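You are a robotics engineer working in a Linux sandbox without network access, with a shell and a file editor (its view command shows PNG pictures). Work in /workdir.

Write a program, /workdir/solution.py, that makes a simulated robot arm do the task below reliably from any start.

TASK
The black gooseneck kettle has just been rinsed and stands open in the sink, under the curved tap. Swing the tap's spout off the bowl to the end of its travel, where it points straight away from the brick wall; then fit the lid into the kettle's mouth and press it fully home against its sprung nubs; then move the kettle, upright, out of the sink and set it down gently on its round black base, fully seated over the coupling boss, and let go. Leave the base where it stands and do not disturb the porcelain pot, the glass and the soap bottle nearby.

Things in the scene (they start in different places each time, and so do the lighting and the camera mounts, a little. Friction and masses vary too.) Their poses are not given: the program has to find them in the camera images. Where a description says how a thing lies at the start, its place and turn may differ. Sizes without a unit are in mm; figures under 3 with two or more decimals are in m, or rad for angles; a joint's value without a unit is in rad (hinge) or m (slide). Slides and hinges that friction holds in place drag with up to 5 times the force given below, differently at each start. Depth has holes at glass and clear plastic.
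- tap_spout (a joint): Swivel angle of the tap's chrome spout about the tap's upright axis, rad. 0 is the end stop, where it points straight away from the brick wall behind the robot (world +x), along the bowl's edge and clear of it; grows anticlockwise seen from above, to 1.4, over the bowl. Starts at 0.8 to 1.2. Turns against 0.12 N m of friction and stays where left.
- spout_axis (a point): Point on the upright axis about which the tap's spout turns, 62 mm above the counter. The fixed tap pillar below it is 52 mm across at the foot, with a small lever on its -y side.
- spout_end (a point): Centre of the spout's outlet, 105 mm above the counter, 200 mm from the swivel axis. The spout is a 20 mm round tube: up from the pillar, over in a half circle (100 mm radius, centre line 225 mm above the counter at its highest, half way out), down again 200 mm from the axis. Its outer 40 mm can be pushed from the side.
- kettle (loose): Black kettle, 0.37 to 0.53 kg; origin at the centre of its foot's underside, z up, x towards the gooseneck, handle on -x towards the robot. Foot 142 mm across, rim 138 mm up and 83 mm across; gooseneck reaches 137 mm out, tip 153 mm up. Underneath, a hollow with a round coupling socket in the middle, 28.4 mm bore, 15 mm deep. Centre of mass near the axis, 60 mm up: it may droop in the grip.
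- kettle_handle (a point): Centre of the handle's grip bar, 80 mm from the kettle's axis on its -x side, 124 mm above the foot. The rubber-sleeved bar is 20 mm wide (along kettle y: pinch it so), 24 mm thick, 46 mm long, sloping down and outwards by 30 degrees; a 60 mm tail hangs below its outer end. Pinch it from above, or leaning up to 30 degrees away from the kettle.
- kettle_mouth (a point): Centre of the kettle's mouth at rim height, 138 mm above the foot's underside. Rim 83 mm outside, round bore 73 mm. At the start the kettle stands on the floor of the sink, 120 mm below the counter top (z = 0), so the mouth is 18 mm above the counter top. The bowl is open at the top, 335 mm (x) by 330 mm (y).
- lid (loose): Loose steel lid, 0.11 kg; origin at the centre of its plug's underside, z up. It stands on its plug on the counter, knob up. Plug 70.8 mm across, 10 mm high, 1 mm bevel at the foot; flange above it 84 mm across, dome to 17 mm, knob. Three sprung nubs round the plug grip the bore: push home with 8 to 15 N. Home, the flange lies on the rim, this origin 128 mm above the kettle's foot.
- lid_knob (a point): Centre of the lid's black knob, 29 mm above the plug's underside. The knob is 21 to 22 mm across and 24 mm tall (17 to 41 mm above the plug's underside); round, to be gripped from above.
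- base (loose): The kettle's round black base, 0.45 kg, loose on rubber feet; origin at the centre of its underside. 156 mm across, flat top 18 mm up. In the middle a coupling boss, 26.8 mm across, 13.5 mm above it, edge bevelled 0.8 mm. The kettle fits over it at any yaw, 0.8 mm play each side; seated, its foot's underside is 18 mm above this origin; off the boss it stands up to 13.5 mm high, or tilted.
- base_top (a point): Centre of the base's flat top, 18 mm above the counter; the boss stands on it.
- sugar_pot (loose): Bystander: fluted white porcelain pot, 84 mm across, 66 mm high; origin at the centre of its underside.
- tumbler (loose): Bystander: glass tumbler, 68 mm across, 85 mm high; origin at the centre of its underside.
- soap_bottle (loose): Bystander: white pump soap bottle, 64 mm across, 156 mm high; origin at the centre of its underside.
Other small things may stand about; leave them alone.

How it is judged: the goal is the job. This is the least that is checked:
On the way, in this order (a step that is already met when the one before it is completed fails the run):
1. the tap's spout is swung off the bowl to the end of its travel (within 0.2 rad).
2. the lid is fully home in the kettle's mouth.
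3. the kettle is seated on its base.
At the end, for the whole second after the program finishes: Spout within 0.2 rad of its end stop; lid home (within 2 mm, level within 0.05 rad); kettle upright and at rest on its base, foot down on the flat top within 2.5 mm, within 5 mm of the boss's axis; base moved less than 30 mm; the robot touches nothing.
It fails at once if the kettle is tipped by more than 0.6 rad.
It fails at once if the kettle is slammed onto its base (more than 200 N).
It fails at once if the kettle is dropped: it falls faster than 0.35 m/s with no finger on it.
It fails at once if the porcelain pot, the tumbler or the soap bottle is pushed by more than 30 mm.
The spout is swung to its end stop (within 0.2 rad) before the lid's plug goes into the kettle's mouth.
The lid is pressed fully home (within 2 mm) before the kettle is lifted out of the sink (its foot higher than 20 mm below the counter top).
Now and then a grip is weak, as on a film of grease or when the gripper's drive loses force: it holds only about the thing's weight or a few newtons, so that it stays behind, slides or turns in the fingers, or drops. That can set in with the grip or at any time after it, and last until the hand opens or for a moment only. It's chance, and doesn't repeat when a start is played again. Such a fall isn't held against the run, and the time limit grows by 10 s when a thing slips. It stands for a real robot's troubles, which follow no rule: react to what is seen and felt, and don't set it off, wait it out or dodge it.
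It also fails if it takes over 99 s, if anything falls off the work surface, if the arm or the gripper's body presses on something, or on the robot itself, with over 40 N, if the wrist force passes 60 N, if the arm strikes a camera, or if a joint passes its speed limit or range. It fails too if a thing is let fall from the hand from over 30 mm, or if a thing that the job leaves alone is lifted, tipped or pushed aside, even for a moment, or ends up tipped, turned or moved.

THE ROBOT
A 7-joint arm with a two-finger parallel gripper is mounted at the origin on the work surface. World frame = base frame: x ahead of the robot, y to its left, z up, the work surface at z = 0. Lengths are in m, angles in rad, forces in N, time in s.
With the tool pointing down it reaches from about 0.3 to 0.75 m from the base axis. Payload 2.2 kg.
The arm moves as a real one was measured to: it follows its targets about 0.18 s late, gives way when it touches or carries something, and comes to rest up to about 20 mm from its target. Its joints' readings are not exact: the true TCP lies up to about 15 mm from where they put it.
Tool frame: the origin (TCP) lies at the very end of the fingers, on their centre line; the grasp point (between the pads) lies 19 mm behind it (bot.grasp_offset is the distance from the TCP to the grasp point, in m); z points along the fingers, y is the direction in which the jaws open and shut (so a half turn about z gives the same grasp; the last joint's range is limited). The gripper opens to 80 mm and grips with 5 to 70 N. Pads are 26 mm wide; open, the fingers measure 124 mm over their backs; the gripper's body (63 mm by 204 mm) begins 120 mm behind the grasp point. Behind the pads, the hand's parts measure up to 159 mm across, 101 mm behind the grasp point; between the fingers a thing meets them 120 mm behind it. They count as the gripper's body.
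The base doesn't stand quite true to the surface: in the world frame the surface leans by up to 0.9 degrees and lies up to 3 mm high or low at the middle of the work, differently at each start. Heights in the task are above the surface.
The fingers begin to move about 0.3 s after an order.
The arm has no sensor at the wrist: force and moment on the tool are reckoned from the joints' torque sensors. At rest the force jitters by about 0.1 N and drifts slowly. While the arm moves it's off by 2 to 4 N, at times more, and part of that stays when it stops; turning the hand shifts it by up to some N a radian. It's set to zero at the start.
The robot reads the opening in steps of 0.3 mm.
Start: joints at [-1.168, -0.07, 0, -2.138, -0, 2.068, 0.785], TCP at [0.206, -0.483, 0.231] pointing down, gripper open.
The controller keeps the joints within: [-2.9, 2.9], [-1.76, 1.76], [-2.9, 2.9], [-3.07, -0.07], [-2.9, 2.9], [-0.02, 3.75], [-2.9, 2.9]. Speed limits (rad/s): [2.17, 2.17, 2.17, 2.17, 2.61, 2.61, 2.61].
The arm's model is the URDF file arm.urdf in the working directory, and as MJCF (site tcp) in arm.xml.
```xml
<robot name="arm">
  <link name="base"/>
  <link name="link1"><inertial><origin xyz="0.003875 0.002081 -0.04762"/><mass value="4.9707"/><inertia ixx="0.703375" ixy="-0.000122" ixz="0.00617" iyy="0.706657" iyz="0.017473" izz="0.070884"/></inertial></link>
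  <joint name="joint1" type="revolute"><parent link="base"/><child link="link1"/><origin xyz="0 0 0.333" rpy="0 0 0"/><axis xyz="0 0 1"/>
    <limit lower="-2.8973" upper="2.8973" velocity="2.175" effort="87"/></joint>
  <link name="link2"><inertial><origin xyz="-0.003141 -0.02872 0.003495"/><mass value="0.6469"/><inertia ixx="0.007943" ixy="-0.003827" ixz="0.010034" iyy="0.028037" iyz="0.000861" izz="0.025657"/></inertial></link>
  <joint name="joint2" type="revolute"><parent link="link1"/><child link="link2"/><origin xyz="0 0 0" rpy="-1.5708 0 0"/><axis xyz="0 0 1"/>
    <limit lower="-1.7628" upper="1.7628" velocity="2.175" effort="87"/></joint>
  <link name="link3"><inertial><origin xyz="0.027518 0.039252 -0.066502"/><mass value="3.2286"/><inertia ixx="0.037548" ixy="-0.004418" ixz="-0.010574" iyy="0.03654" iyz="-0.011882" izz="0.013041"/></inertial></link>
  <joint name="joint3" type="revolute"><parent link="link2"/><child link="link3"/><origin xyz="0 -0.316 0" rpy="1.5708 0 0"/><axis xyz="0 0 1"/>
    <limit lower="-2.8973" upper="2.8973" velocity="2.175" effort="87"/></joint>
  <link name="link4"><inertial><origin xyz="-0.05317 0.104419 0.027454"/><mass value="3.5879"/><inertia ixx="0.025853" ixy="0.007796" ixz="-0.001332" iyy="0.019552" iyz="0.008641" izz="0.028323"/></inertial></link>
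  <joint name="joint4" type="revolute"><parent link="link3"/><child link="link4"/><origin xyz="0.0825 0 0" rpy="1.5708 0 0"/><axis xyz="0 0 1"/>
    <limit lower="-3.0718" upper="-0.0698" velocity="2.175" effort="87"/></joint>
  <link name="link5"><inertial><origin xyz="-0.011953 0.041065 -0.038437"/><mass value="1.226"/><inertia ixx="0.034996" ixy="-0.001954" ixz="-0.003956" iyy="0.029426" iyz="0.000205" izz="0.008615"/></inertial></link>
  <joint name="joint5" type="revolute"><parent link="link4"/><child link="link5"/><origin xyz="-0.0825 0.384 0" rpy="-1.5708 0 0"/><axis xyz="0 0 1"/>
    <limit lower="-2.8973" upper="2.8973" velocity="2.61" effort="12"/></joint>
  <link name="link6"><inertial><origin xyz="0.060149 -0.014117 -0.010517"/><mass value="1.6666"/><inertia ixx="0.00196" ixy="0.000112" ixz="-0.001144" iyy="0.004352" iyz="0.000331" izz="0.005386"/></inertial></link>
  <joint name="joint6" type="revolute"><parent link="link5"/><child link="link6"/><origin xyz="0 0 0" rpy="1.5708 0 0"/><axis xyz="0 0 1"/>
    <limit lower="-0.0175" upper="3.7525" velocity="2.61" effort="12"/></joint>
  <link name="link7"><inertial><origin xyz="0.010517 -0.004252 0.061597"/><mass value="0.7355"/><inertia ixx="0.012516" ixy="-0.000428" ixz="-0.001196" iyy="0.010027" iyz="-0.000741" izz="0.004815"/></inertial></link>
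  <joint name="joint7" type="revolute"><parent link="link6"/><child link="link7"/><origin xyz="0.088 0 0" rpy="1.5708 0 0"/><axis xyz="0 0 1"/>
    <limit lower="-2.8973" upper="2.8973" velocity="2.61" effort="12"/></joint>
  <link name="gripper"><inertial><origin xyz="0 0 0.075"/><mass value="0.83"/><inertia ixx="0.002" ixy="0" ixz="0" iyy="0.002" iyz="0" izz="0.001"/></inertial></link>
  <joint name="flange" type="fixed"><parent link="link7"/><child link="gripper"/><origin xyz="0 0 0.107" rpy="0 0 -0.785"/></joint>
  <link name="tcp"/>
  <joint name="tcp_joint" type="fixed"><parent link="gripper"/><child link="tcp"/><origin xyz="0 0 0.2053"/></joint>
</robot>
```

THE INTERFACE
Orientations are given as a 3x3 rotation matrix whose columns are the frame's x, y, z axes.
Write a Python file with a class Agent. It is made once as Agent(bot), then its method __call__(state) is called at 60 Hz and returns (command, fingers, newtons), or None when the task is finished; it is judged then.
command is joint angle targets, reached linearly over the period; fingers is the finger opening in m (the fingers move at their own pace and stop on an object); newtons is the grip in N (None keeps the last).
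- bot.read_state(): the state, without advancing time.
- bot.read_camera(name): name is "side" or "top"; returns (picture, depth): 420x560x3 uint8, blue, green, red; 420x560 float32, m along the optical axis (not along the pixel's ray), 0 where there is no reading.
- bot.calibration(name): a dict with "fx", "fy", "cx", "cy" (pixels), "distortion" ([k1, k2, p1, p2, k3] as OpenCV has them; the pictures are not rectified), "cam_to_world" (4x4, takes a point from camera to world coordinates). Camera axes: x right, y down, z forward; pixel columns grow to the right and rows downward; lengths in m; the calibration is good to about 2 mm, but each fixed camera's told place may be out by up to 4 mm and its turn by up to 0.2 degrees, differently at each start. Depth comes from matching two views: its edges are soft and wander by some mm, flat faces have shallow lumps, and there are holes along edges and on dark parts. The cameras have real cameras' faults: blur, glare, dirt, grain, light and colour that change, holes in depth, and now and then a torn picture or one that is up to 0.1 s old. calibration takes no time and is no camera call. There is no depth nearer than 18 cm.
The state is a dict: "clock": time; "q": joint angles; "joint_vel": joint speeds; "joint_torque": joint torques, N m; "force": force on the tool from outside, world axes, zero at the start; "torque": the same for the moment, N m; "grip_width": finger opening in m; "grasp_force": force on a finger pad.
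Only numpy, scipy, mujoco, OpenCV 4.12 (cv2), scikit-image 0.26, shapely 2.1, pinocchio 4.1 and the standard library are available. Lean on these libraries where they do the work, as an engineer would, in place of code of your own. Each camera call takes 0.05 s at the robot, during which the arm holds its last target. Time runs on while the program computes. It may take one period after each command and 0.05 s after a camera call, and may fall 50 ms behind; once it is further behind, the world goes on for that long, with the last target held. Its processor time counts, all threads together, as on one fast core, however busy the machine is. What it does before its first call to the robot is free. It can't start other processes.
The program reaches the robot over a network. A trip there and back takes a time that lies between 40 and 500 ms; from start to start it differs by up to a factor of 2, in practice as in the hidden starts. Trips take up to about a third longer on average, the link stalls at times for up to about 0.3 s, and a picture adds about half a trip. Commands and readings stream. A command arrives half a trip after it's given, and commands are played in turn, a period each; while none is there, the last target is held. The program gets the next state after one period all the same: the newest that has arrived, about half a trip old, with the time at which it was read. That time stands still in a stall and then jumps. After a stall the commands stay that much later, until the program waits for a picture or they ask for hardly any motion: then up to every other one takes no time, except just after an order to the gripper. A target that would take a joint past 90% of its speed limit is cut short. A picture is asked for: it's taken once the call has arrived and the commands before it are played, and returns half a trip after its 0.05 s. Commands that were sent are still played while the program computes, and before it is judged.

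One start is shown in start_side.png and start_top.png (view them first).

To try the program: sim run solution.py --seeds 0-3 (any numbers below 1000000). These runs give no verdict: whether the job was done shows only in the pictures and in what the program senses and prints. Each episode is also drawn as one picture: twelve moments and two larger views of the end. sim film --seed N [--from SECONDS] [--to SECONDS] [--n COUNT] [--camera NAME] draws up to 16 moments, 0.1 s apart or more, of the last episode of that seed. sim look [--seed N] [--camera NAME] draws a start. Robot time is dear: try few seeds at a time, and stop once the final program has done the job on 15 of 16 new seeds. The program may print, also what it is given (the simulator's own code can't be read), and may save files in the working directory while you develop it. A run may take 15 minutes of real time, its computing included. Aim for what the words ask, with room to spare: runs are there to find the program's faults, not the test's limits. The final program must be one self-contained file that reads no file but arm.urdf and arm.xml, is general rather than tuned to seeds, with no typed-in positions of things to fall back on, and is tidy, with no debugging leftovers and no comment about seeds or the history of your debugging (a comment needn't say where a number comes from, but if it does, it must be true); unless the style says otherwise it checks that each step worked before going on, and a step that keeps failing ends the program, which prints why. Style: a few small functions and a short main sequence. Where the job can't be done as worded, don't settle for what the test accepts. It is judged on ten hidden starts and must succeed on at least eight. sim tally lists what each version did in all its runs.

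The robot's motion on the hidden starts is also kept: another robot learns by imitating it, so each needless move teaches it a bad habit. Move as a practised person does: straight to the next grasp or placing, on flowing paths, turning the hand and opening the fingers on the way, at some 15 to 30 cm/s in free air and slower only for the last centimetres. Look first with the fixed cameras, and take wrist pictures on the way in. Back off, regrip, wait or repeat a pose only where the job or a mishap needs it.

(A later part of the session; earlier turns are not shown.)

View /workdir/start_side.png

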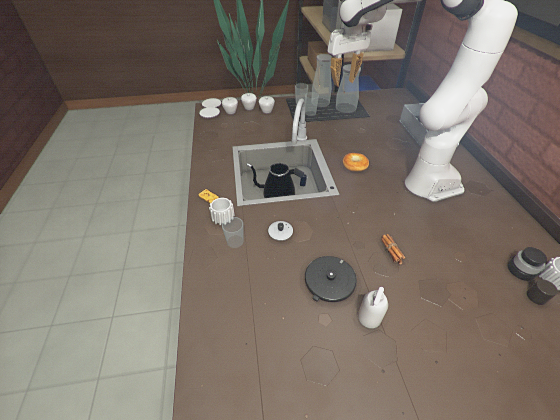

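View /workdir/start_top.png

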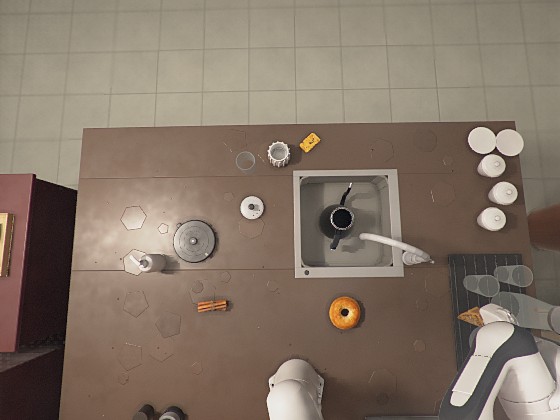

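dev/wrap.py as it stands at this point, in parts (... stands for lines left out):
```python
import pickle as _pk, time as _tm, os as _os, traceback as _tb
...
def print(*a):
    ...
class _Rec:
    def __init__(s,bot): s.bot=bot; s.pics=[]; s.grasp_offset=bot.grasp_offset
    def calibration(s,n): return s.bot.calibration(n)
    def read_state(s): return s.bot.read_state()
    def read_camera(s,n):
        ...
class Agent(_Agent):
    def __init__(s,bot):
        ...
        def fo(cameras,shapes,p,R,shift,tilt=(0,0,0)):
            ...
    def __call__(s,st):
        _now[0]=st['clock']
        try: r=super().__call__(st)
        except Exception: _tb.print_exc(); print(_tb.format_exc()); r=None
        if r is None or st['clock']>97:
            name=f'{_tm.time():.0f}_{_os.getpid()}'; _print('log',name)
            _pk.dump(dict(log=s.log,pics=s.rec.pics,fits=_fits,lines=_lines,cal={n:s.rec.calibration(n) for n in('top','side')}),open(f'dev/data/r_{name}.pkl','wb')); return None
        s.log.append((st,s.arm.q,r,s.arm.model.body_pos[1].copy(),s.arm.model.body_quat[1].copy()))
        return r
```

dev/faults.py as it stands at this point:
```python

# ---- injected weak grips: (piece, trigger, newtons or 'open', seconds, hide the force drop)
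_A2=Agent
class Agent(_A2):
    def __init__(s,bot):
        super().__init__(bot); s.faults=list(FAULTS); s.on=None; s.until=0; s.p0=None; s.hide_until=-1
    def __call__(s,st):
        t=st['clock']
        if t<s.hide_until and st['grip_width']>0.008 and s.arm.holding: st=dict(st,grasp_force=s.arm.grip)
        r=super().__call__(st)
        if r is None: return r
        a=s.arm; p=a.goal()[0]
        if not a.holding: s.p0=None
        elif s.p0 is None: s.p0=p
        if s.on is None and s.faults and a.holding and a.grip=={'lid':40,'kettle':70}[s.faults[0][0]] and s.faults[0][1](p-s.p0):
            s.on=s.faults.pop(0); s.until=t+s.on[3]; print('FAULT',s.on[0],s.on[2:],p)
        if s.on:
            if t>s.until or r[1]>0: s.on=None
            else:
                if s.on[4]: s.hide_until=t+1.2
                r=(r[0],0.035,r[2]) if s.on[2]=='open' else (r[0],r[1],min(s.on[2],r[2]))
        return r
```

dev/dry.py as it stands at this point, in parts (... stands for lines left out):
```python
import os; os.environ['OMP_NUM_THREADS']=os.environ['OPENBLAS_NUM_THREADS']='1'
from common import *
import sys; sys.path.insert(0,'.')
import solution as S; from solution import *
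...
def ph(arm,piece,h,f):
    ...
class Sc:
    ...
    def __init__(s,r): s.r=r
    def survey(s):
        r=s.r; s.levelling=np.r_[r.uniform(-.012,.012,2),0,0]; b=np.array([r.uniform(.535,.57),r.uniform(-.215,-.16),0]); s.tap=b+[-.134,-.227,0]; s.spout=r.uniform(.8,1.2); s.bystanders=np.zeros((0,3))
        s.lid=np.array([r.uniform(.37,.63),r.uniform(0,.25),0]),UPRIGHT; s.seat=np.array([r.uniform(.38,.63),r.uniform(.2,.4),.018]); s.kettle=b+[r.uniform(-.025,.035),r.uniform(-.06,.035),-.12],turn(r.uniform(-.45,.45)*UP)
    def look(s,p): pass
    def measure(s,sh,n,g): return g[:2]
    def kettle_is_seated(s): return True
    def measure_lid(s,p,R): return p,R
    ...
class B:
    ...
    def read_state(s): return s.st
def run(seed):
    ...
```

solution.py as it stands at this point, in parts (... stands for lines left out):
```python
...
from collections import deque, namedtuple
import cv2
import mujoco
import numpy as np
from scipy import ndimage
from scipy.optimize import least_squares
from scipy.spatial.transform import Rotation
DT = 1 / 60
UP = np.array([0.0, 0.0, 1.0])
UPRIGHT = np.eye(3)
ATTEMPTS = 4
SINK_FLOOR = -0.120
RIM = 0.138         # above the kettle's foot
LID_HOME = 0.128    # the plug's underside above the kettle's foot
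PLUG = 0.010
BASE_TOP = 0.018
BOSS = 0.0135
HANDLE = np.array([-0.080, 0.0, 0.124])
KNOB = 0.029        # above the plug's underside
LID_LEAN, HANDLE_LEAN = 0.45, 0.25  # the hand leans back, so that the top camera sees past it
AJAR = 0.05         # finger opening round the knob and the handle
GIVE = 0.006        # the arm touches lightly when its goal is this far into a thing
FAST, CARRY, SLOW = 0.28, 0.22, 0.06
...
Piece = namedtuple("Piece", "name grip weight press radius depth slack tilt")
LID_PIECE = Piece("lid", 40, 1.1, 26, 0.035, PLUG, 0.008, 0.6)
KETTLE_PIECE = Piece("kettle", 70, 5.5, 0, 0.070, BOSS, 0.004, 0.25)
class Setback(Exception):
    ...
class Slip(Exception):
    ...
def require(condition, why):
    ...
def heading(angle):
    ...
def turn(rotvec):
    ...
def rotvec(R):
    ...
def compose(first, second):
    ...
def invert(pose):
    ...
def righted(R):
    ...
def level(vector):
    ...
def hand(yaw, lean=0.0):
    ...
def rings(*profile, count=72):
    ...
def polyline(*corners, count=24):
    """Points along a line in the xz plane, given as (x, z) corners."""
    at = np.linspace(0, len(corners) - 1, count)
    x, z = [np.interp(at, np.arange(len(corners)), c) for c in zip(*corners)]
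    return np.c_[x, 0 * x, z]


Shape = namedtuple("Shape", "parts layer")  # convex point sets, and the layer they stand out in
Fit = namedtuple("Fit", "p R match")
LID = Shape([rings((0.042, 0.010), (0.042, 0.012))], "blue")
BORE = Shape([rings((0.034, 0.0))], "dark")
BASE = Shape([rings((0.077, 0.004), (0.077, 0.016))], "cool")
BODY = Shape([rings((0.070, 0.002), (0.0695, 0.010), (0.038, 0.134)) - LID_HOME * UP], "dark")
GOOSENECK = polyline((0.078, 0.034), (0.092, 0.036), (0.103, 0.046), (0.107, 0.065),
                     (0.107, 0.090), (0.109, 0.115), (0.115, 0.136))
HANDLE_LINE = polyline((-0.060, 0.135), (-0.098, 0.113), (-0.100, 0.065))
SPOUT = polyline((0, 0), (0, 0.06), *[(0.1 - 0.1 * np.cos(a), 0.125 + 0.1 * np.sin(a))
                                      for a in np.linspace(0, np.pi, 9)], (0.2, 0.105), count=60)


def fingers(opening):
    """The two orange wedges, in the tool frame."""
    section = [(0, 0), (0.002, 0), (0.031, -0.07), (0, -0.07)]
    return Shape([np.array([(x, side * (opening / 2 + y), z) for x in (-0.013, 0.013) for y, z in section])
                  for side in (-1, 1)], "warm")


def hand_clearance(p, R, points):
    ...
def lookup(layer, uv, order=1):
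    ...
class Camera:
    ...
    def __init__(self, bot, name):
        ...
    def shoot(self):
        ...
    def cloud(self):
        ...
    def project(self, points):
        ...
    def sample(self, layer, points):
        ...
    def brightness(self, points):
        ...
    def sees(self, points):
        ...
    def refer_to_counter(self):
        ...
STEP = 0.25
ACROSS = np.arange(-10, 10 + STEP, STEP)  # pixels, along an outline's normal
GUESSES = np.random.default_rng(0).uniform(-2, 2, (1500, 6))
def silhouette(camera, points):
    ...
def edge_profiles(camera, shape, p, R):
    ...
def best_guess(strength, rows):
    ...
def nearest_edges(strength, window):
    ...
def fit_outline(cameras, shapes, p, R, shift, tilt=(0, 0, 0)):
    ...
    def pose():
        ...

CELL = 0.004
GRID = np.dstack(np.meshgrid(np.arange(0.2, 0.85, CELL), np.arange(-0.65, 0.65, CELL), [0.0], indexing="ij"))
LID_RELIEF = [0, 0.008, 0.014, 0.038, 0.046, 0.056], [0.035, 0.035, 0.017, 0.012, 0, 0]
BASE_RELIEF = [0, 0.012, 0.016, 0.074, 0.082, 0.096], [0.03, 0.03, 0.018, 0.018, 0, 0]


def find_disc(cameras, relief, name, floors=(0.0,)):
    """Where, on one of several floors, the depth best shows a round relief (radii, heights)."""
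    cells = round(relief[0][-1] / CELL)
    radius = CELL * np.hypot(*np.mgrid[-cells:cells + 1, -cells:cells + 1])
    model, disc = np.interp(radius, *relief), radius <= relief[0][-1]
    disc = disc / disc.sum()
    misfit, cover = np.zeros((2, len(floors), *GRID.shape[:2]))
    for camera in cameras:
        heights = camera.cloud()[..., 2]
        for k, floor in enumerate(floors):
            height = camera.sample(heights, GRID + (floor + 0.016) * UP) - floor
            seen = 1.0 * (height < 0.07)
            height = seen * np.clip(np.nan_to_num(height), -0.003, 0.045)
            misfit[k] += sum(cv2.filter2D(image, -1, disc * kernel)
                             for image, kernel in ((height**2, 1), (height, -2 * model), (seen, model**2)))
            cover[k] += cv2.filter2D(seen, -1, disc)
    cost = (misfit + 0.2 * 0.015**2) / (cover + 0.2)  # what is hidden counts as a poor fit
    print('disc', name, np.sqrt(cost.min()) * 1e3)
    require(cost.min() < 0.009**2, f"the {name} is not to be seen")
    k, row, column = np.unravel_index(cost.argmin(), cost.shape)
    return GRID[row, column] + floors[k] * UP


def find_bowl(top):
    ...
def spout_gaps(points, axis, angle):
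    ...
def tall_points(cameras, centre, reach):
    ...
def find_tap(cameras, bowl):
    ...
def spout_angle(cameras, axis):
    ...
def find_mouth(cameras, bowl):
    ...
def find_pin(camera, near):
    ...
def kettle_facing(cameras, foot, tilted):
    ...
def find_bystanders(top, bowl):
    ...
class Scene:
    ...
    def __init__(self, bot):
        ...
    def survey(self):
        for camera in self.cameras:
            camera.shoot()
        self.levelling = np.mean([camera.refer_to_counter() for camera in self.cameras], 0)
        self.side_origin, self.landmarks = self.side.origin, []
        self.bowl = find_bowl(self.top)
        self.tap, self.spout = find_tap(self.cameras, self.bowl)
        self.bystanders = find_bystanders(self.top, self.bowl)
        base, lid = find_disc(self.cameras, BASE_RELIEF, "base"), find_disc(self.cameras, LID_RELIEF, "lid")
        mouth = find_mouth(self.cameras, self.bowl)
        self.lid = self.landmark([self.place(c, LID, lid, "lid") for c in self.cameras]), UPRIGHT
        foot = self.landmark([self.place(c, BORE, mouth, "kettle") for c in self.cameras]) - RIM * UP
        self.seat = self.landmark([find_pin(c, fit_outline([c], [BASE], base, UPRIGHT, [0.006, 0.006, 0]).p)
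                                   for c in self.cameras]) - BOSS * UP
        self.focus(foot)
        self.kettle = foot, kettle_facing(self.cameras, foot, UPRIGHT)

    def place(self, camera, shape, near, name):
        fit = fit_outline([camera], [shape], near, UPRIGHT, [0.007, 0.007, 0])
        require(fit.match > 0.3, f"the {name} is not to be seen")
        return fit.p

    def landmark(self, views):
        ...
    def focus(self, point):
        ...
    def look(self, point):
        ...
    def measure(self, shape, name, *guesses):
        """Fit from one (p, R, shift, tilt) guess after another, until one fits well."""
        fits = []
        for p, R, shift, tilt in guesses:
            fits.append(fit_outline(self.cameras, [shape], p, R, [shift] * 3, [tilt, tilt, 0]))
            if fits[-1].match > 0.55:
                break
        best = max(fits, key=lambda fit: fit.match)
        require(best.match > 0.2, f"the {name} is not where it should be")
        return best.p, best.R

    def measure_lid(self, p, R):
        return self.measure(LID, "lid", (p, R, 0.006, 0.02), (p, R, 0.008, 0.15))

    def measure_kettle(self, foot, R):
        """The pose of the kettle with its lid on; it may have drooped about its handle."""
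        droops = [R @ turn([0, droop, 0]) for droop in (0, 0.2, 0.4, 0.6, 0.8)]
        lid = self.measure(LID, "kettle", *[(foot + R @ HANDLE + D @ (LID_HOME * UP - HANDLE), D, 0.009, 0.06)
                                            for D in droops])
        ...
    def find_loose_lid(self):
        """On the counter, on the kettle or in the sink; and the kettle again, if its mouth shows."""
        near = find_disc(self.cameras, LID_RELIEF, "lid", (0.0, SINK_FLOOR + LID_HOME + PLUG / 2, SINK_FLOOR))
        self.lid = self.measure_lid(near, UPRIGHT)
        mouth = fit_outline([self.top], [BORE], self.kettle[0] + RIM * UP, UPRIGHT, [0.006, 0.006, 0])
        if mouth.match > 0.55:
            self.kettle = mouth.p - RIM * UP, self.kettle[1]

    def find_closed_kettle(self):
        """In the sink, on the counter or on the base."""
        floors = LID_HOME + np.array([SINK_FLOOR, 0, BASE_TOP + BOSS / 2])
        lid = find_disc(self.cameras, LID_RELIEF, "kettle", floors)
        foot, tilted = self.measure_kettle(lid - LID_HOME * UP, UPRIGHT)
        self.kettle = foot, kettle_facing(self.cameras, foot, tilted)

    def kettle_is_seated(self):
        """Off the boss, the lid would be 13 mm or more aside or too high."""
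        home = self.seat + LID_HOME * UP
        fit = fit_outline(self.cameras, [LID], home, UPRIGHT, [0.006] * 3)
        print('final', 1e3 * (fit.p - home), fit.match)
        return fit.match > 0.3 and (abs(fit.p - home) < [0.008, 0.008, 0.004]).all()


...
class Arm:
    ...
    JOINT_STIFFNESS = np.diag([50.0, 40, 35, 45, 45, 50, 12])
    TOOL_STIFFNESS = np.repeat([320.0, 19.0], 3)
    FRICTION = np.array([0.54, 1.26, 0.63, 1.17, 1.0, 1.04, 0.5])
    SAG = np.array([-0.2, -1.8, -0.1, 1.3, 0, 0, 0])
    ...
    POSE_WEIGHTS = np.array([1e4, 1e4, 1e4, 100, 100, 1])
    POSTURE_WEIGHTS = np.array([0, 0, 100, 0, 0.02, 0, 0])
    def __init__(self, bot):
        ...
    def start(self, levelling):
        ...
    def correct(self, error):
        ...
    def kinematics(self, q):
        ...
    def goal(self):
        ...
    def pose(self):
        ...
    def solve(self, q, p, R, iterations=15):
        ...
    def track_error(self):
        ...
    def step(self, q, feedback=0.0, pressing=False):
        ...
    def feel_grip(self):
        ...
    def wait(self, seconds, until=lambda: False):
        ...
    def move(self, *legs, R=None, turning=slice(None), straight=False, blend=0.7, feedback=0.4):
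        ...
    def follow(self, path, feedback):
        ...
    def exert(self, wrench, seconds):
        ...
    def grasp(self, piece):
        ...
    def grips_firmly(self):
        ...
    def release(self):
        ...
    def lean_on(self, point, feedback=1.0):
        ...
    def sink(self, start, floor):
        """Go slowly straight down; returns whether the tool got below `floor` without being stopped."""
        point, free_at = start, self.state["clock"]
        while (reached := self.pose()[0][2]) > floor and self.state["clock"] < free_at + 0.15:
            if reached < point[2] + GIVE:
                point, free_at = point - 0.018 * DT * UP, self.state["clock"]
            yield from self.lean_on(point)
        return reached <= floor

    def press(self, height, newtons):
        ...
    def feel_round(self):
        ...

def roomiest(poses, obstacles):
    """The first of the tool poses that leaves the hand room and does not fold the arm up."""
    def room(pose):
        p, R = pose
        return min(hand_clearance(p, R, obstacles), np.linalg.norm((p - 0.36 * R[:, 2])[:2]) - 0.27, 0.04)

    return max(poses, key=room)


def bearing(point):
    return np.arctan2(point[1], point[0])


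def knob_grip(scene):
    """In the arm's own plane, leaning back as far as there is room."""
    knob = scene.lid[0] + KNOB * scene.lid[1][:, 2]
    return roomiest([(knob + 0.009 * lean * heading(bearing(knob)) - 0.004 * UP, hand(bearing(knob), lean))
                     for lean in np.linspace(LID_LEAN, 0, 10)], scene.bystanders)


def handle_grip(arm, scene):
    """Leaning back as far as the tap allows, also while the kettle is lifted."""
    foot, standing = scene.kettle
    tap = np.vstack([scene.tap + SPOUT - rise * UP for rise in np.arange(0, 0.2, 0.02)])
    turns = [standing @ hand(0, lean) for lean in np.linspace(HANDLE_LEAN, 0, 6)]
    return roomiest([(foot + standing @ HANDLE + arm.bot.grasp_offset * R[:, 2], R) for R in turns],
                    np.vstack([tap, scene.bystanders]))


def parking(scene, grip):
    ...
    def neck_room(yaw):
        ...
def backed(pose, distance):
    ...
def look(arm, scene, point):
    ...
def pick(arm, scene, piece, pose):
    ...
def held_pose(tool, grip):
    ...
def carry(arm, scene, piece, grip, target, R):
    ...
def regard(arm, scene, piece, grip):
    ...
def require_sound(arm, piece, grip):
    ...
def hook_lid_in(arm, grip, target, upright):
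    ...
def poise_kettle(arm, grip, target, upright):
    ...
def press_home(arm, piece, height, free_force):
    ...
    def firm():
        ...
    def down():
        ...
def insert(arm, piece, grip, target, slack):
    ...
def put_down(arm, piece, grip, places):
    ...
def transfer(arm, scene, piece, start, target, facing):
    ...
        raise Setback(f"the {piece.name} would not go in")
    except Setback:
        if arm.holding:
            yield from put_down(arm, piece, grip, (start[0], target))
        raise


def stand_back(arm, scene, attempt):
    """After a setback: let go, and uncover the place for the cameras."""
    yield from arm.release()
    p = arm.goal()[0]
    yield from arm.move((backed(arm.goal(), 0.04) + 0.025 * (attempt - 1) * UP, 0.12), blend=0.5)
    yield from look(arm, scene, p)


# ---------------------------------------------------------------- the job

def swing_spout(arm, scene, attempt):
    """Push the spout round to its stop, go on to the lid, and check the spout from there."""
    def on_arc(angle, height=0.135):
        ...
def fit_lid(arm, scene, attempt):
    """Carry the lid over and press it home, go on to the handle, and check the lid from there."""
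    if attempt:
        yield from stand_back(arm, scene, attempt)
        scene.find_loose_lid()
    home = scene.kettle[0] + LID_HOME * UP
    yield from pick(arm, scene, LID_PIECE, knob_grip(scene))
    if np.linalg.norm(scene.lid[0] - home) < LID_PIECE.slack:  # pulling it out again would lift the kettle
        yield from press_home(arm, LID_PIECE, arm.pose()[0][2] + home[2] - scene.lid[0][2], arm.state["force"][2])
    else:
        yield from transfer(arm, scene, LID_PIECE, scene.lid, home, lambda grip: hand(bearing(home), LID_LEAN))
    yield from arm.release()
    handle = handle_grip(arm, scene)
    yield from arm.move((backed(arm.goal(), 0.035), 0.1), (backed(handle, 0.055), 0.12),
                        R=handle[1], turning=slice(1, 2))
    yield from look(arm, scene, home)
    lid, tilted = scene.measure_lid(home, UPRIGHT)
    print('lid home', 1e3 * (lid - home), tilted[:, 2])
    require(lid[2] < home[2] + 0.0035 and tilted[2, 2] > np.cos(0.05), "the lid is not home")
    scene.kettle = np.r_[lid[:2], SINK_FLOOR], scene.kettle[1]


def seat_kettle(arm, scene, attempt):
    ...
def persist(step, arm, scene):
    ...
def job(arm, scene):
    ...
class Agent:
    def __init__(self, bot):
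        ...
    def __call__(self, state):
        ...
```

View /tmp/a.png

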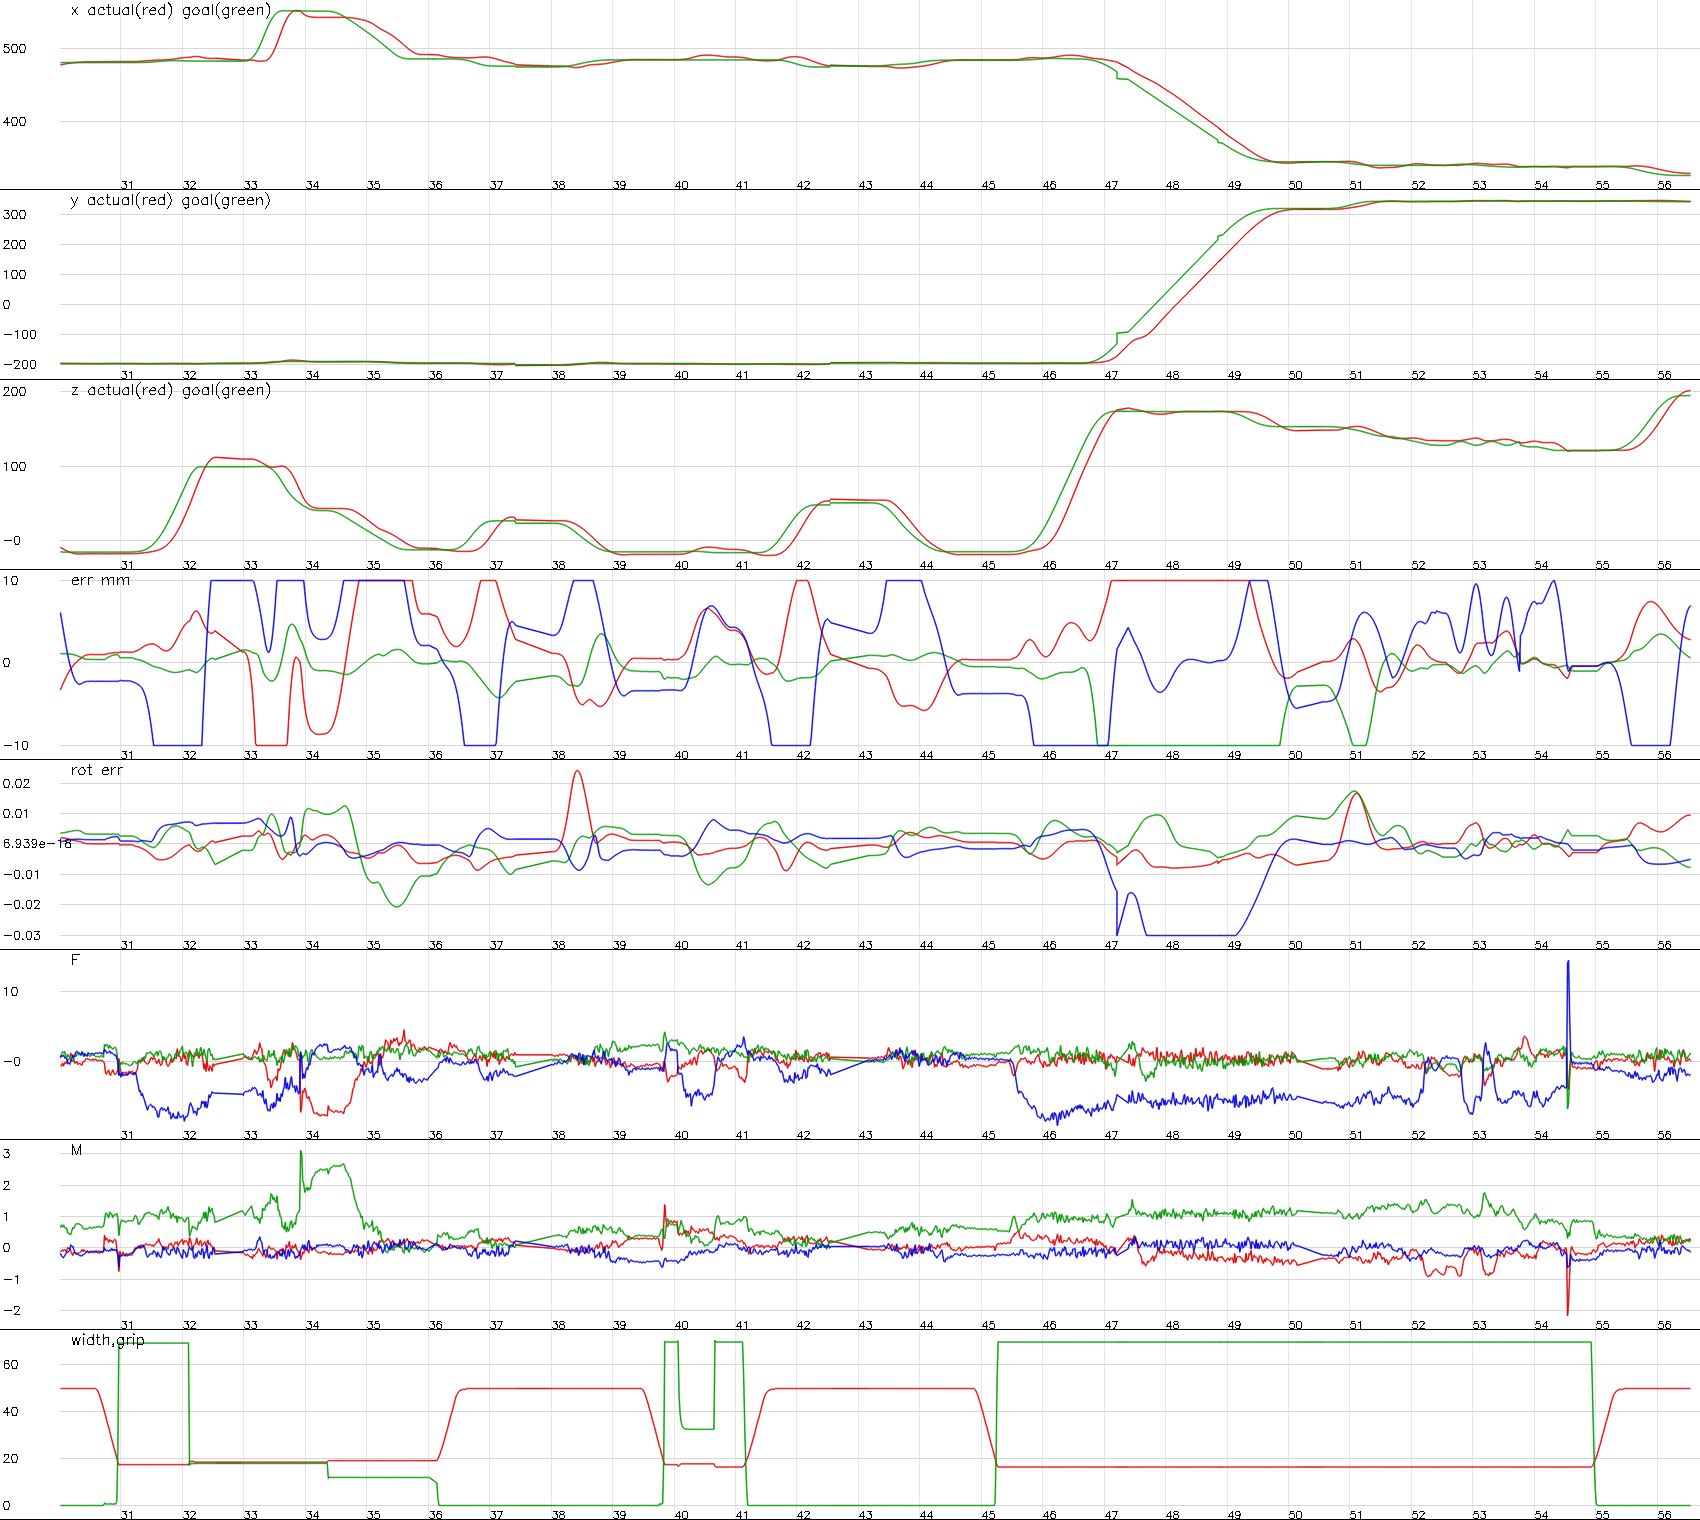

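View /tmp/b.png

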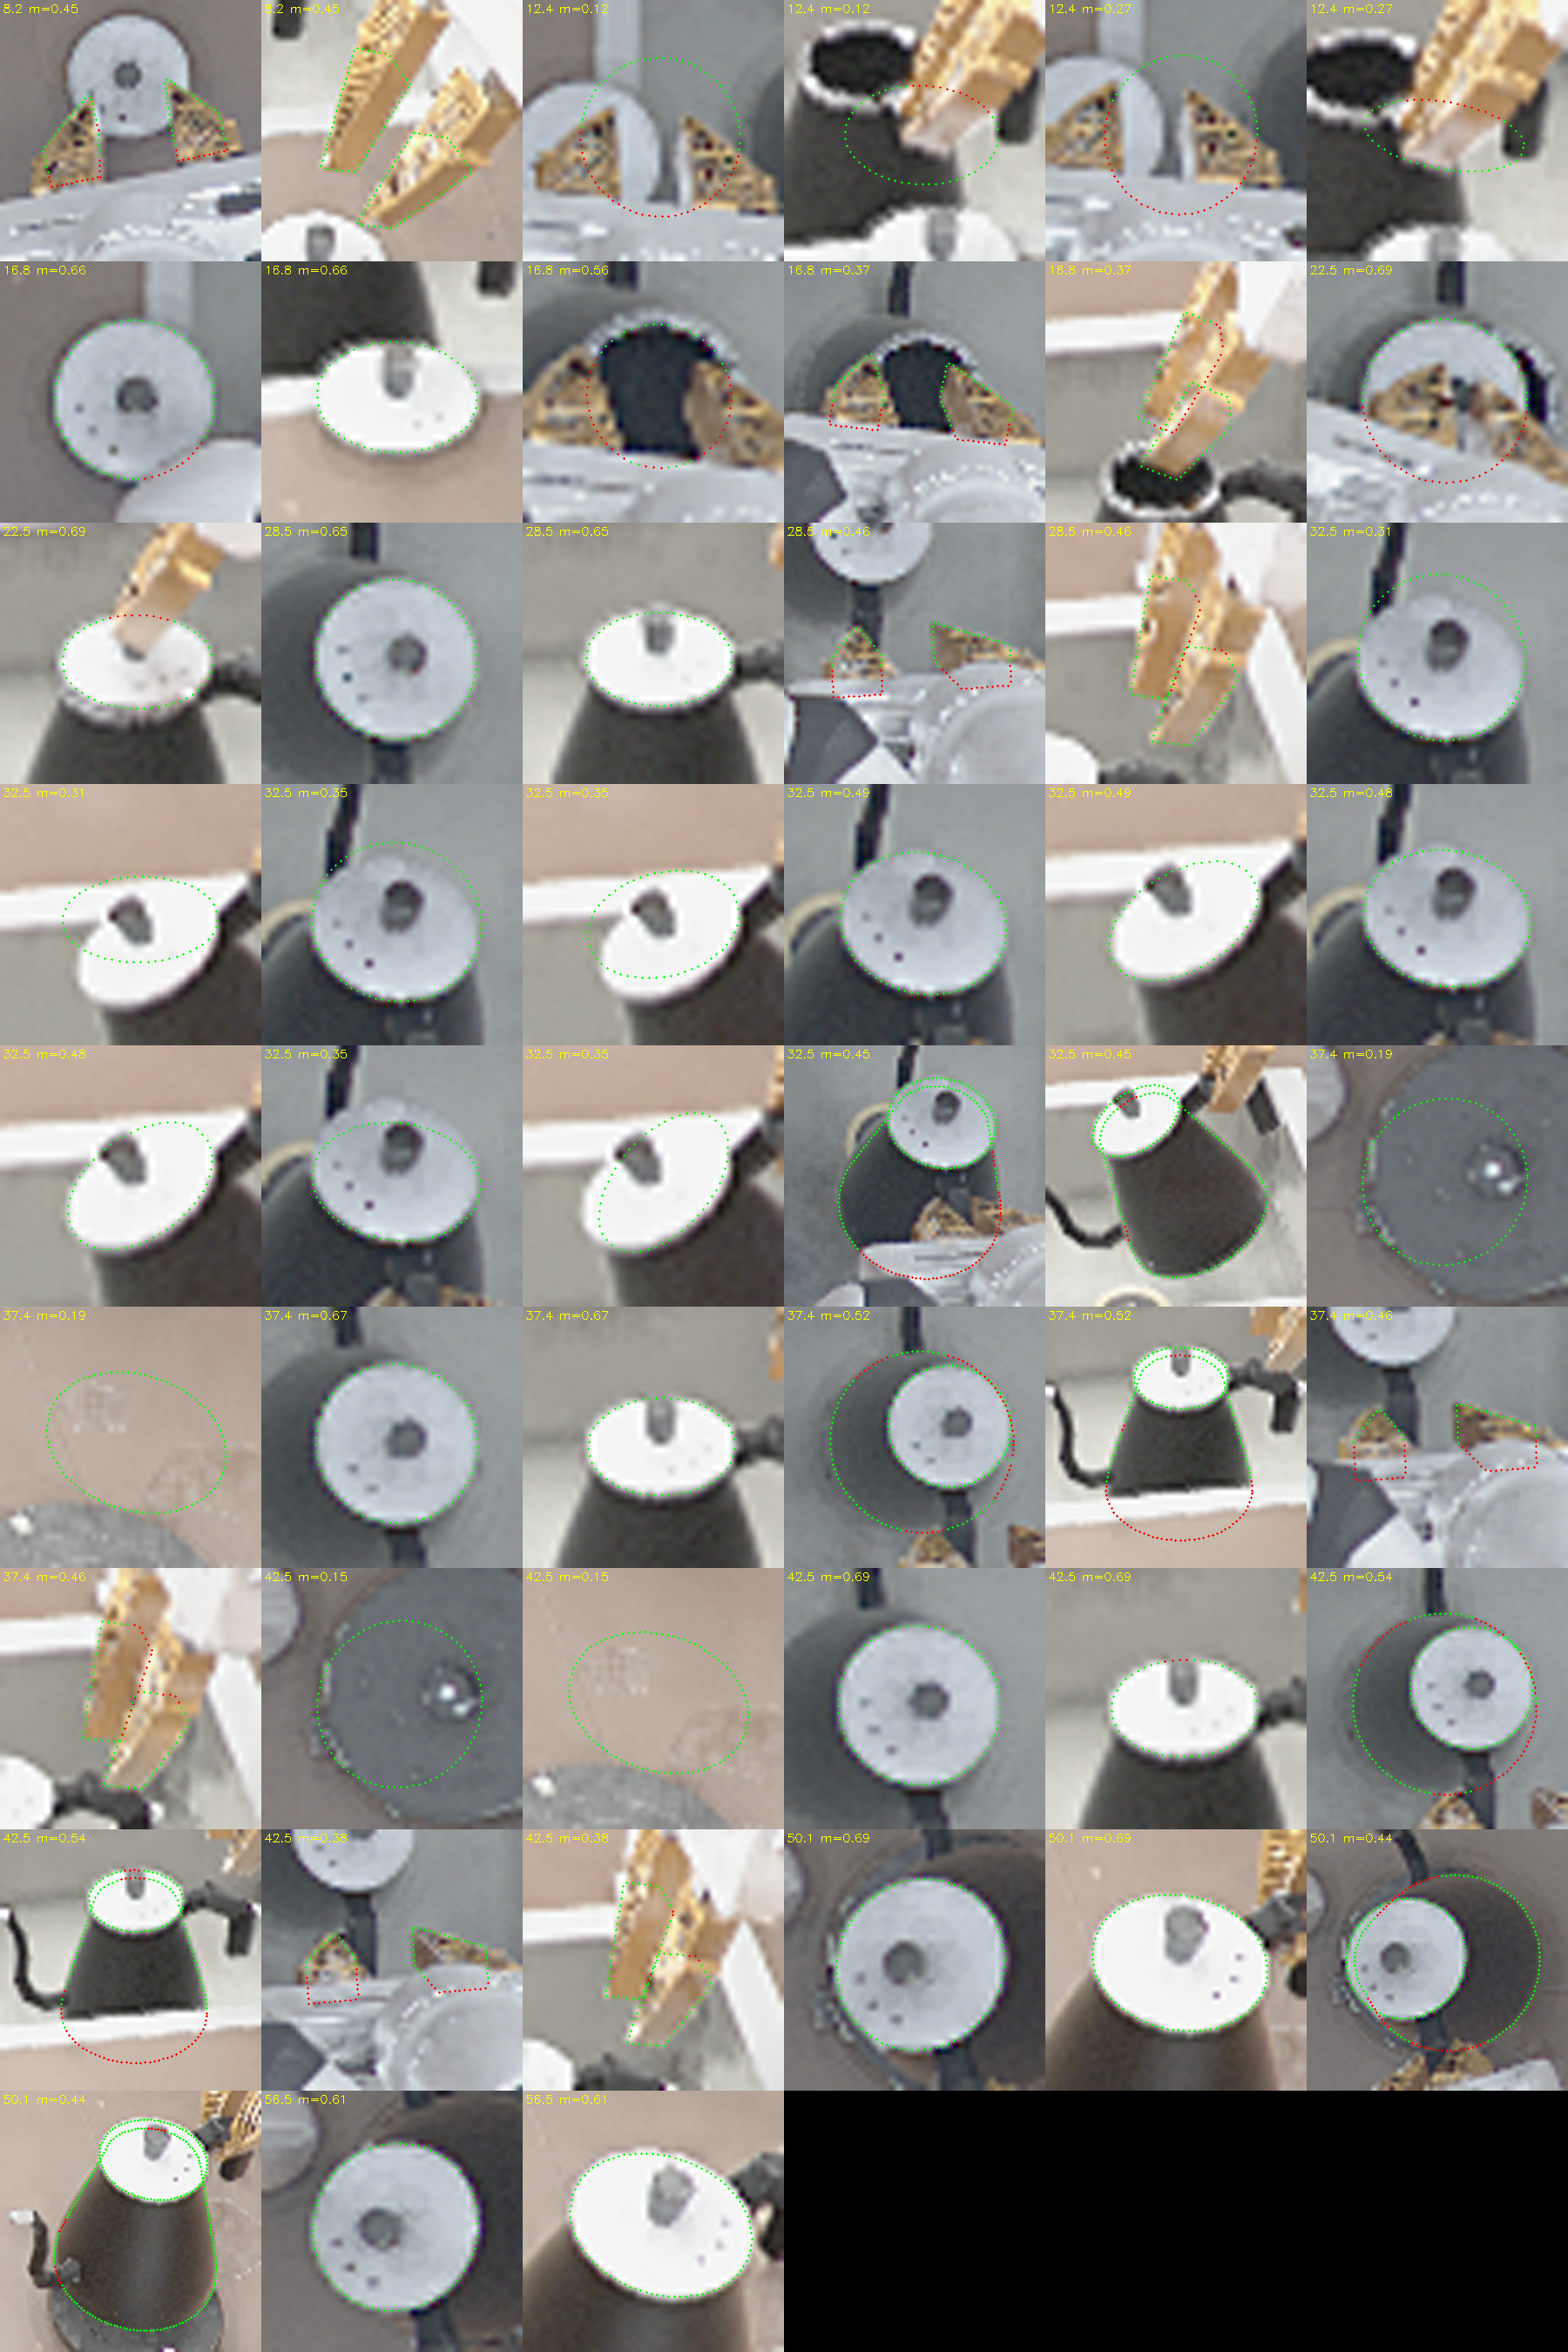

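```bash
cd /workdir && python - <<'EOF'
import sys,glob,pickle; sys.path.insert(0,'dev')
import numpy as np
for f in sorted(glob.glob('dev/data/r_*.pkl'))[6:]:
    d=pickle.load(open(f,'rb'))
    print(f[-10:-4],' '.join(f"{''.join(s[1][0] for s in x['shapes'])}:{x['fit'][2]:.2f}" for x in d['fits'] if x['t']>0.5))
EOF
```

```text
_18919 w:0.46 b:0.65 b:0.68 w:0.67 b:0.74 bd:0.53 b:0.80
_18922 w:0.40 b:0.71 b:0.75 w:0.46 b:0.54 bd:0.47 b:0.56
_18921 w:0.38 b:0.72 b:0.70 w:0.37 b:0.66 bd:0.51 b:0.74
_18920 w:0.44 b:0.84 w:0.42 b:0.65 b:0.68 w:0.42 b:0.56 bd:0.50 b:0.60
_22964 w:0.41 b:0.71 b:0.70 w:0.44 b:0.73 bd:0.52 b:0.74
_22961 w:0.42 b:0.67 b:0.64 w:0.47 b:0.63 bd:0.50 b:0.65
_22969 w:0.45 b:0.71 b:0.68 w:0.49 b:0.65 bd:0.57 b:0.76
_26493 w:0.47 b:0.72 b:0.68 w:0.43 b:0.63 bd:0.55 b:0.74
_26733 b:0.85 b:0.77 d:0.74 d:0.79 c:0.58 c:0.57 w:0.48 b:0.67 b:0.69 w:0.43 b:0.71 bd:0.53 b:0.76
_24312 w:0.44 b:0.84 w:0.43 b:0.71 b:0.78 w:0.51 b:0.65 bd:0.50 b:0.70 bd:0.48 b:0.70 bd:0.49 b:0.61 bd:0.45 w:0.46 b:0.68 bd:0.52 b:0.76
_30149 w:0.41 b:0.61 b:0.72 w:0.47 b:0.73 bd:0.53 b:0.76
_28420 w:0.41 b:0.67 b:0.75 w:0.44 b:0.67 bd:0.56 b:0.56 bd:0.54 b:0.68 bd:0.49 b:0.76
0_8129 w:0.41 b:0.66 b:0.75 w:0.45 b:0.72 bd:0.56 b:0.75
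8_8128 w:0.44 b:0.71 b:0.79 w:0.53 b:0.67 bd:0.51 b:0.76 b:0.76
_11354 w:0.41 b:0.68 b:0.69 w:0.46 b:0.70 bd:0.52 b:0.67
_11352 w:0.45 b:0.71 b:0.78 w:0.49 b:0.68 bd:0.52 b:0.74
_14356 w:0.36 b:0.64 b:0.82 w:0.51 b:0.77 bd:0.51 b:0.78
_14361 w:0.42 b:0.72 b:0.67 w:0.42 b:0.69 bd:0.54 b:0.65
_14353 w:0.44 b:0.75 b:0.65 w:0.42 b:0.77 bd:0.53 b:0.73
_14357 w:0.36 b:0.66 b:0.66 b:0.60 w:0.39 b:0.56 bd:0.42 b:0.60
_18185 w:0.45 b:0.68 b:0.65 w:0.49 b:0.65 bd:0.52 b:0.66
_18029 w:0.44 b:0.65 b:0.69 w:0.44 b:0.80 bd:0.52 b:0.79
_18315 w:0.36 b:0.63 b:0.75 w:0.42 b:0.80 bd:0.58 b:0.77
_19176 w:0.44 b:0.68 b:0.65 w:0.59 b:0.75 bd:0.56 b:0.76
_28309 w:0.43 b:0.67 b:0.73 w:0.43 b:0.45 b:0.44 b:0.44 b:0.20 b:0.10 bd:0.34 b:0.76
_28310 w:0.43 b:0.66 b:0.60 w:0.38 b:0.55 bd:0.45 b:0.62
_32654 w:0.45 b:0.12 b:0.27 b:0.66 d:0.56 w:0.37 b:0.69 b:0.65 w:0.46 b:0.31 b:0.35 b:0.49 b:0.48 b:0.35 bd:0.45 b:0.19 b:0.67 bd:0.52 w:0.46 b:0.15 b:0.69 bd:0.54 w:0.38 b:0.69 bd:0.44 b:0.61
```

```bash
cd /workdir && python - <<'EOF'
s=open('solution.py').read()
def rep(a,b):
    global s
    assert s.count(a)==1,a
    s=s.replace(a,b)
rep('''def find_disc(cameras, relief, name, floors=(0.0,)):
    """Where, on one of several floors, the depth best shows a round relief (radii, heights)."""''','''def find_discs(cameras, relief, name, floors=(0.0,)):
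    """The places on the floors where the depth shows a round relief (radii, heights), the best first."""''')
rep('''    print('disc', name, np.sqrt(cost.min()) * 1e3)
    require(cost.min() < 0.009**2, f"the {name} is not to be seen")
    k, row, column = np.unravel_index(cost.argmin(), cost.shape)
    return GRID[row, column] + floors[k] * UP
''','''    dips = (cost == ndimage.minimum_filter(cost, (1, 11, 11))) & (cost < 0.012**2)
    require(dips.any(), f"the {name} is not to be seen")
    print('disc', name, np.sqrt(np.sort(cost[dips])[:6]) * 1e3)
    return np.array([GRID + floor * UP for floor in floors])[dips][cost[dips].argsort()[:6]]
''')
rep('''        base, lid = find_disc(self.cameras, BASE_RELIEF, "base"), find_disc(self.cameras, LID_RELIEF, "lid")
''','''        base = find_discs(self.cameras, BASE_RELIEF, "base")[0]
        lid = find_discs(self.cameras, LID_RELIEF, "lid")[0]
''')
rep('''Shape = namedtuple("Shape", "parts layer")  # convex point sets, and the layer they stand out in''','''# Convex point sets, the layer of the picture that they stand out in, and the least match to believe.
Shape = namedtuple("Shape", "parts layer least", defaults=[0.38])''')
rep('''for side in (-1, 1)], "warm")''','''for side in (-1, 1)], "warm", 0.2)''')
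rep('''        require(fit.match > 0.3, f"the {name} is not to be seen")''','''        require(fit.match > shape.least, f"the {name} is not to be seen")''')
rep('''        require(best.match > 0.2, f"the {name} is not where it should be")''','''        require(best.match > shape.least, f"the {name} is not to be seen")''')
rep('''    def measure_lid(self, p, R):
        return self.measure(LID, "lid", (p, R, 0.006, 0.02), (p, R, 0.008, 0.15))
''','''    def measure_lid(self, places, R=UPRIGHT):
        """The pose of the lid, which is near one of the places."""
        return self.measure(LID, "lid", *[(p, R, *errors) for errors in ((0.006, 0.02), (0.008, 0.15))
                                          for p in np.atleast_2d(places)])
''')
rep('''        near = find_disc(self.cameras, LID_RELIEF, "lid", (0.0, SINK_FLOOR + LID_HOME + PLUG / 2, SINK_FLOOR))
        self.lid = self.measure_lid(near, UPRIGHT)
''','''        floors = 0.0, SINK_FLOOR + LID_HOME + PLUG / 2, SINK_FLOOR
        on_kettle = self.kettle[0] + RIM * UP
        self.lid = self.measure_lid([*find_discs(self.cameras, LID_RELIEF, "lid", floors), on_kettle])
''')
rep('''        mouth = fit_outline([self.top], [BORE], self.kettle[0] + RIM * UP, UPRIGHT, [0.006, 0.006, 0])''','''        mouth = fit_outline([self.top], [BORE], on_kettle, UPRIGHT, [0.006, 0.006, 0])''')
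rep('''        lid = find_disc(self.cameras, LID_RELIEF, "kettle", floors)
        foot, tilted = self.measure_kettle(lid - LID_HOME * UP, UPRIGHT)
''','''        lid, tilted = self.measure_lid(find_discs(self.cameras, LID_RELIEF, "kettle", floors))
        foot, tilted = self.measure_kettle(lid - LID_HOME * tilted[:, 2], tilted)
''')
rep('''        return fit.match > 0.3 and (abs''','''        return fit.match > LID.least and (abs''')
rep('''    lid, tilted = scene.measure_lid(home, UPRIGHT)''','''    lid, tilted = scene.measure_lid(home)''')
rep('''        point, free_at = start, self.state["clock"]
''','''        point, free_at = start, self.state["clock"] + 0.5
''')
rep('''                point, free_at = point - 0.018 * DT * UP, self.state["clock"]''','''                point, free_at = point - 0.018 * DT * UP, max(free_at, self.state["clock"])''')
rep('''def knob_grip(scene):
    """In the arm's own plane, leaning back as far as there is room."""
    knob = scene.lid[0] + KNOB * scene.lid[1][:, 2]
    return roomiest([(knob + 0.009 * lean * heading(bearing(knob)) - 0.004 * UP, hand(bearing(knob), lean))
                     for lean in np.linspace(LID_LEAN, 0, 10)], scene.bystanders)
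''','''def knob_grip(scene):
    """In the arm's own plane, leaning back as far as there is room; down in the sink, at any yaw that fits."""
    knob = scene.lid[0] + KNOB * scene.lid[1][:, 2]
    yaws, obstacles = [bearing(knob)], np.vstack([scene.bystanders, scene.tap + SPOUT])
    if knob[2] < 0:
        yaws = bearing(knob) + np.array([0, 0.5, -0.5, 1.0, -1.0, 1.5])
        brink = GRID[abs(abs(GRID - scene.bowl).max(-1) - 0.18) < 0.015][::5]
        obstacles = np.vstack([obstacles, brink, scene.kettle[0] + KETTLE_POINTS @ scene.kettle[1].T])
    return roomiest([(knob + 0.009 * lean * heading(yaw) - 0.004 * UP, hand(yaw, lean))
                     for yaw in yaws for lean in np.linspace(LID_LEAN, 0, 10)], obstacles)
''')
rep('''SPOUT = polyline(''','''KETTLE_POINTS = np.vstack([rings((0.071, 0.01), (0.056, 0.07), (0.042, RIM)), GOOSENECK, HANDLE_LINE])
SPOUT = polyline(''')
rep('''    return max(poses, key=room)
''','''    best = max(poses, key=room)
    require(hand_clearance(*best, obstacles) > 0 or , "there is no room for the hand")
    return best
''') if False else None
rep('''def stand_back(arm, scene, attempt):
    """After a setback: let go, and uncover the place for the cameras."""
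    yield from arm.release()
    p = arm.goal()[0]
    yield from arm.move((backed(arm.goal(), 0.04) + 0.025 * (attempt - 1) * UP, 0.12), blend=0.5)
    yield from look(arm, scene, p)
''','''def stand_back(arm, scene):
    """After a setback: let go, and uncover the place for the cameras."""
    yield from arm.release()
    yield from arm.move((backed(arm.goal(), 0.03), 0.1), (backed(arm.goal(), 0.06) + 0.04 * UP, 0.2), blend=0.5)
    yield from look(arm, scene, arm.goal()[0])
''')
s=s.replace("stand_back(arm, scene, attempt)","stand_back(arm, scene)")
open('solution.py','w').write(s)

w=open('dev/wrap.py').read()
w=w.replace('''        if r is None or st['clock']>97:
            name=f'{_tm.time():.0f}_{_os.getpid()}'; _print('log',name)
            _pk.dump(''','''        if r is None or st['clock']>97 or np.linalg.norm(st['force'])>45:
            name=f'{_tm.time():.0f}_{_os.getpid()}'; _print('log',name)
            _pk.dump(''')
open('dev/wrap.py','w').write(w)
f=open('dev/faults.py').read()
f=f.replace("r=(r[0],0.035,r[2]) if","r=(r[0],0.024,r[2]) if")
open('dev/faults.py','w').write(f)
d=open('dev/dry.py').read()
d=d.replace("def measure_lid(s,p,R): return p,R","def measure_lid(s,p,R=UPRIGHT): return p,R").replace("s.bystanders=np.zeros((0,3))","s.bystanders=np.zeros((0,3)); s.bowl=b")
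open('dev/dry.py','w').write(d)
EOF
python dev/dry.py "[0]" | tail -4
mk(){ (cat solution.py dev/wrap.py; echo "FAULTS=$2"; cat dev/faults.py) > dev/f$1.py; }
mk 1 "[('lid',lambda d:np.hypot(*d[:2])>0.08,5,99,False),('kettle',lambda d:np.hypot(*d[:2])>0.12,16,0.5,False)]"
mk 2 "[('lid',lambda d:np.hypot(*d[:2])>0.12,'open',0.25,True),('kettle',lambda d:np.hypot(*d[:2])>0.3,22,99,True)]"
(sim run dev/f1.py --seeds 25 > /tmp/f1.txt; sim run dev/f2.py --seeds 26 > /tmp/f2.txt); cat /tmp/f1.txt /tmp/f2.txt | tee -a dev/runs.txt
```

```text
0 
vmax [0.67 0.7  0.   0.99 0.99 1.2  1.2 ] vmean [0.61 0.59 0.   0.76 0.54 0.71 0.96] 
travel [3.58 4.17 0.   4.18 2.06 3.89 4.7 ] 22.580665497821194 
min [-1.17 -0.7  -0.   -2.98 -0.45  1.92 -0.71] max [ 0.92  0.78  0.   -1.14  0.94  3.44  1.79] T 26.499444444444446 tap clear [0.0397 0.0397 0.0432 0.0447]
seed 25: stopped at 56.52 s: the program stopped with an error, or used up its computing time (56.52 s, 0.96 s of it while the program computed)
  peaks (forces smoothed over 0.04 s; joint_speed as a share of its limit): {'wrist_N': 30.96, 'joint_speed': 0.58}
  printed:
    Traceback (most recent call last):
      File "/workdir/dev/f1.py", line 989, in __call__
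        r=super().__call__(st)
      File "/workdir/dev/f1.py", line 976, in __call__
        _pk.dump(dict(log=s.log,pics=s.rec.pics,fits=_fits,lines=_lines,cal={n:s.rec.calibration(n) for n in('top','side')}),open(f'dev/data/r_{name}.pkl','wb')); return None
        ~~~~~~~~^^^^^^^^^^^^^^^^^^^^^^^^^^^^^^^^^^^^^^^^^^^^^^^^^^^^^^^^^^^^^^^^^^^^^^^^^^^^^^^^^^^^^^^^^^^^^^^^^^^^^^^^^^^^^^^^^^^^^^^^^^^^^^^^^^^^^^^^^^^^^^^^^
    OSError: [Errno 27] File too large
    [0.0] disc base [ 5.46  10.105 10.579 10.603 10.773]
    [0.0] disc lid [5.998 8.44  8.447 9.011 9.137 9.373]
    [8.1] spout 0.0
    [12.0] FAULT lid (5, 99, False) [ 0.524 -0.044  0.082]
    [12.2] slip
    [12.6] held err [ 1.323  2.412 -0.49 ] [-0.004  0.003 -0.   ]
    [15.2] fit_lid: the grip on the lid is weak
    [17.4] disc lid [7.389 8.398 8.408 8.442 9.143 9.435]
    [23.6] held err [3.824 1.363 0.047] [-0.003  0.001  0.   ]
    [27.5] pressed 0.177 30.382
    [29.9] lid home [ 0.559 -0.402  0.634] [0.002 0.013 1.   ]
    [34.8] FAULT kettle (16, 0.5, False) [ 0.493 -0.195  0.176]
    [35.1] slip
    [35.4] held err [-87.8    -6.13  -21.844] [-0.072  0.622  0.006]
    [40.2] seat_kettle: the grip on the kettle is weak
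    [42.2] final [ 5.118 14.473 -4.217] 0.203
    [42.2] disc kettle [ 7.827  8.     9.307  9.31   9.985 10.401]
    [50.5] held err [-9.01   6.686 -4.153] [0.017 0.023 0.   ]
    [53.8] pressed -0.075 9.233
    [55.8] final [ 0.5   -0.811  0.408] 0.674
    [55.8] Done: spout at its stop, lid home, kettle seated.
    log 1799223378_4470
seed 25 drawn, picture: /workdir/pics/film_51_25.png
1 run
seed 26: ran (33.4 s, 1.27 s of it while the program computed)
  peaks (forces smoothed over 0.04 s; joint_speed as a share of its limit): {'wrist_N': 11.9, 'joint_speed': 0.38}
  printed:
    [0.0] disc base [ 6.041 10.823 11.399 11.465]
    [0.0] disc lid [ 6.33   8.288  8.565  9.578  9.754 10.136]
    [8.2] spout 0.02
    [12.0] FAULT lid ('open', 0.25, True) [ 0.55  -0.009  0.082]
    [13.1] slip
    [13.3] fit_lid: the lid slipped out of the fingers
    [15.8] disc lid [8.609 8.622 8.901 9.068 9.775 9.828]
    [20.0] fit_lid: no grip on the lid
    [22.2] disc lid [ 8.425  8.539  8.743  8.829  9.676 10.131]
    [26.0] fit_lid: no grip on the lid
    [28.2] disc lid [8.699 8.763 9.015 9.657 9.67  9.768]
    [32.0] fit_lid: no grip on the lid
    [32.0] Stopped: fit_lid failed 4 times.
    log 1799223512_7329
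seed 26 drawn, picture: /workdir/pics/film_52_26.png
1 run
```

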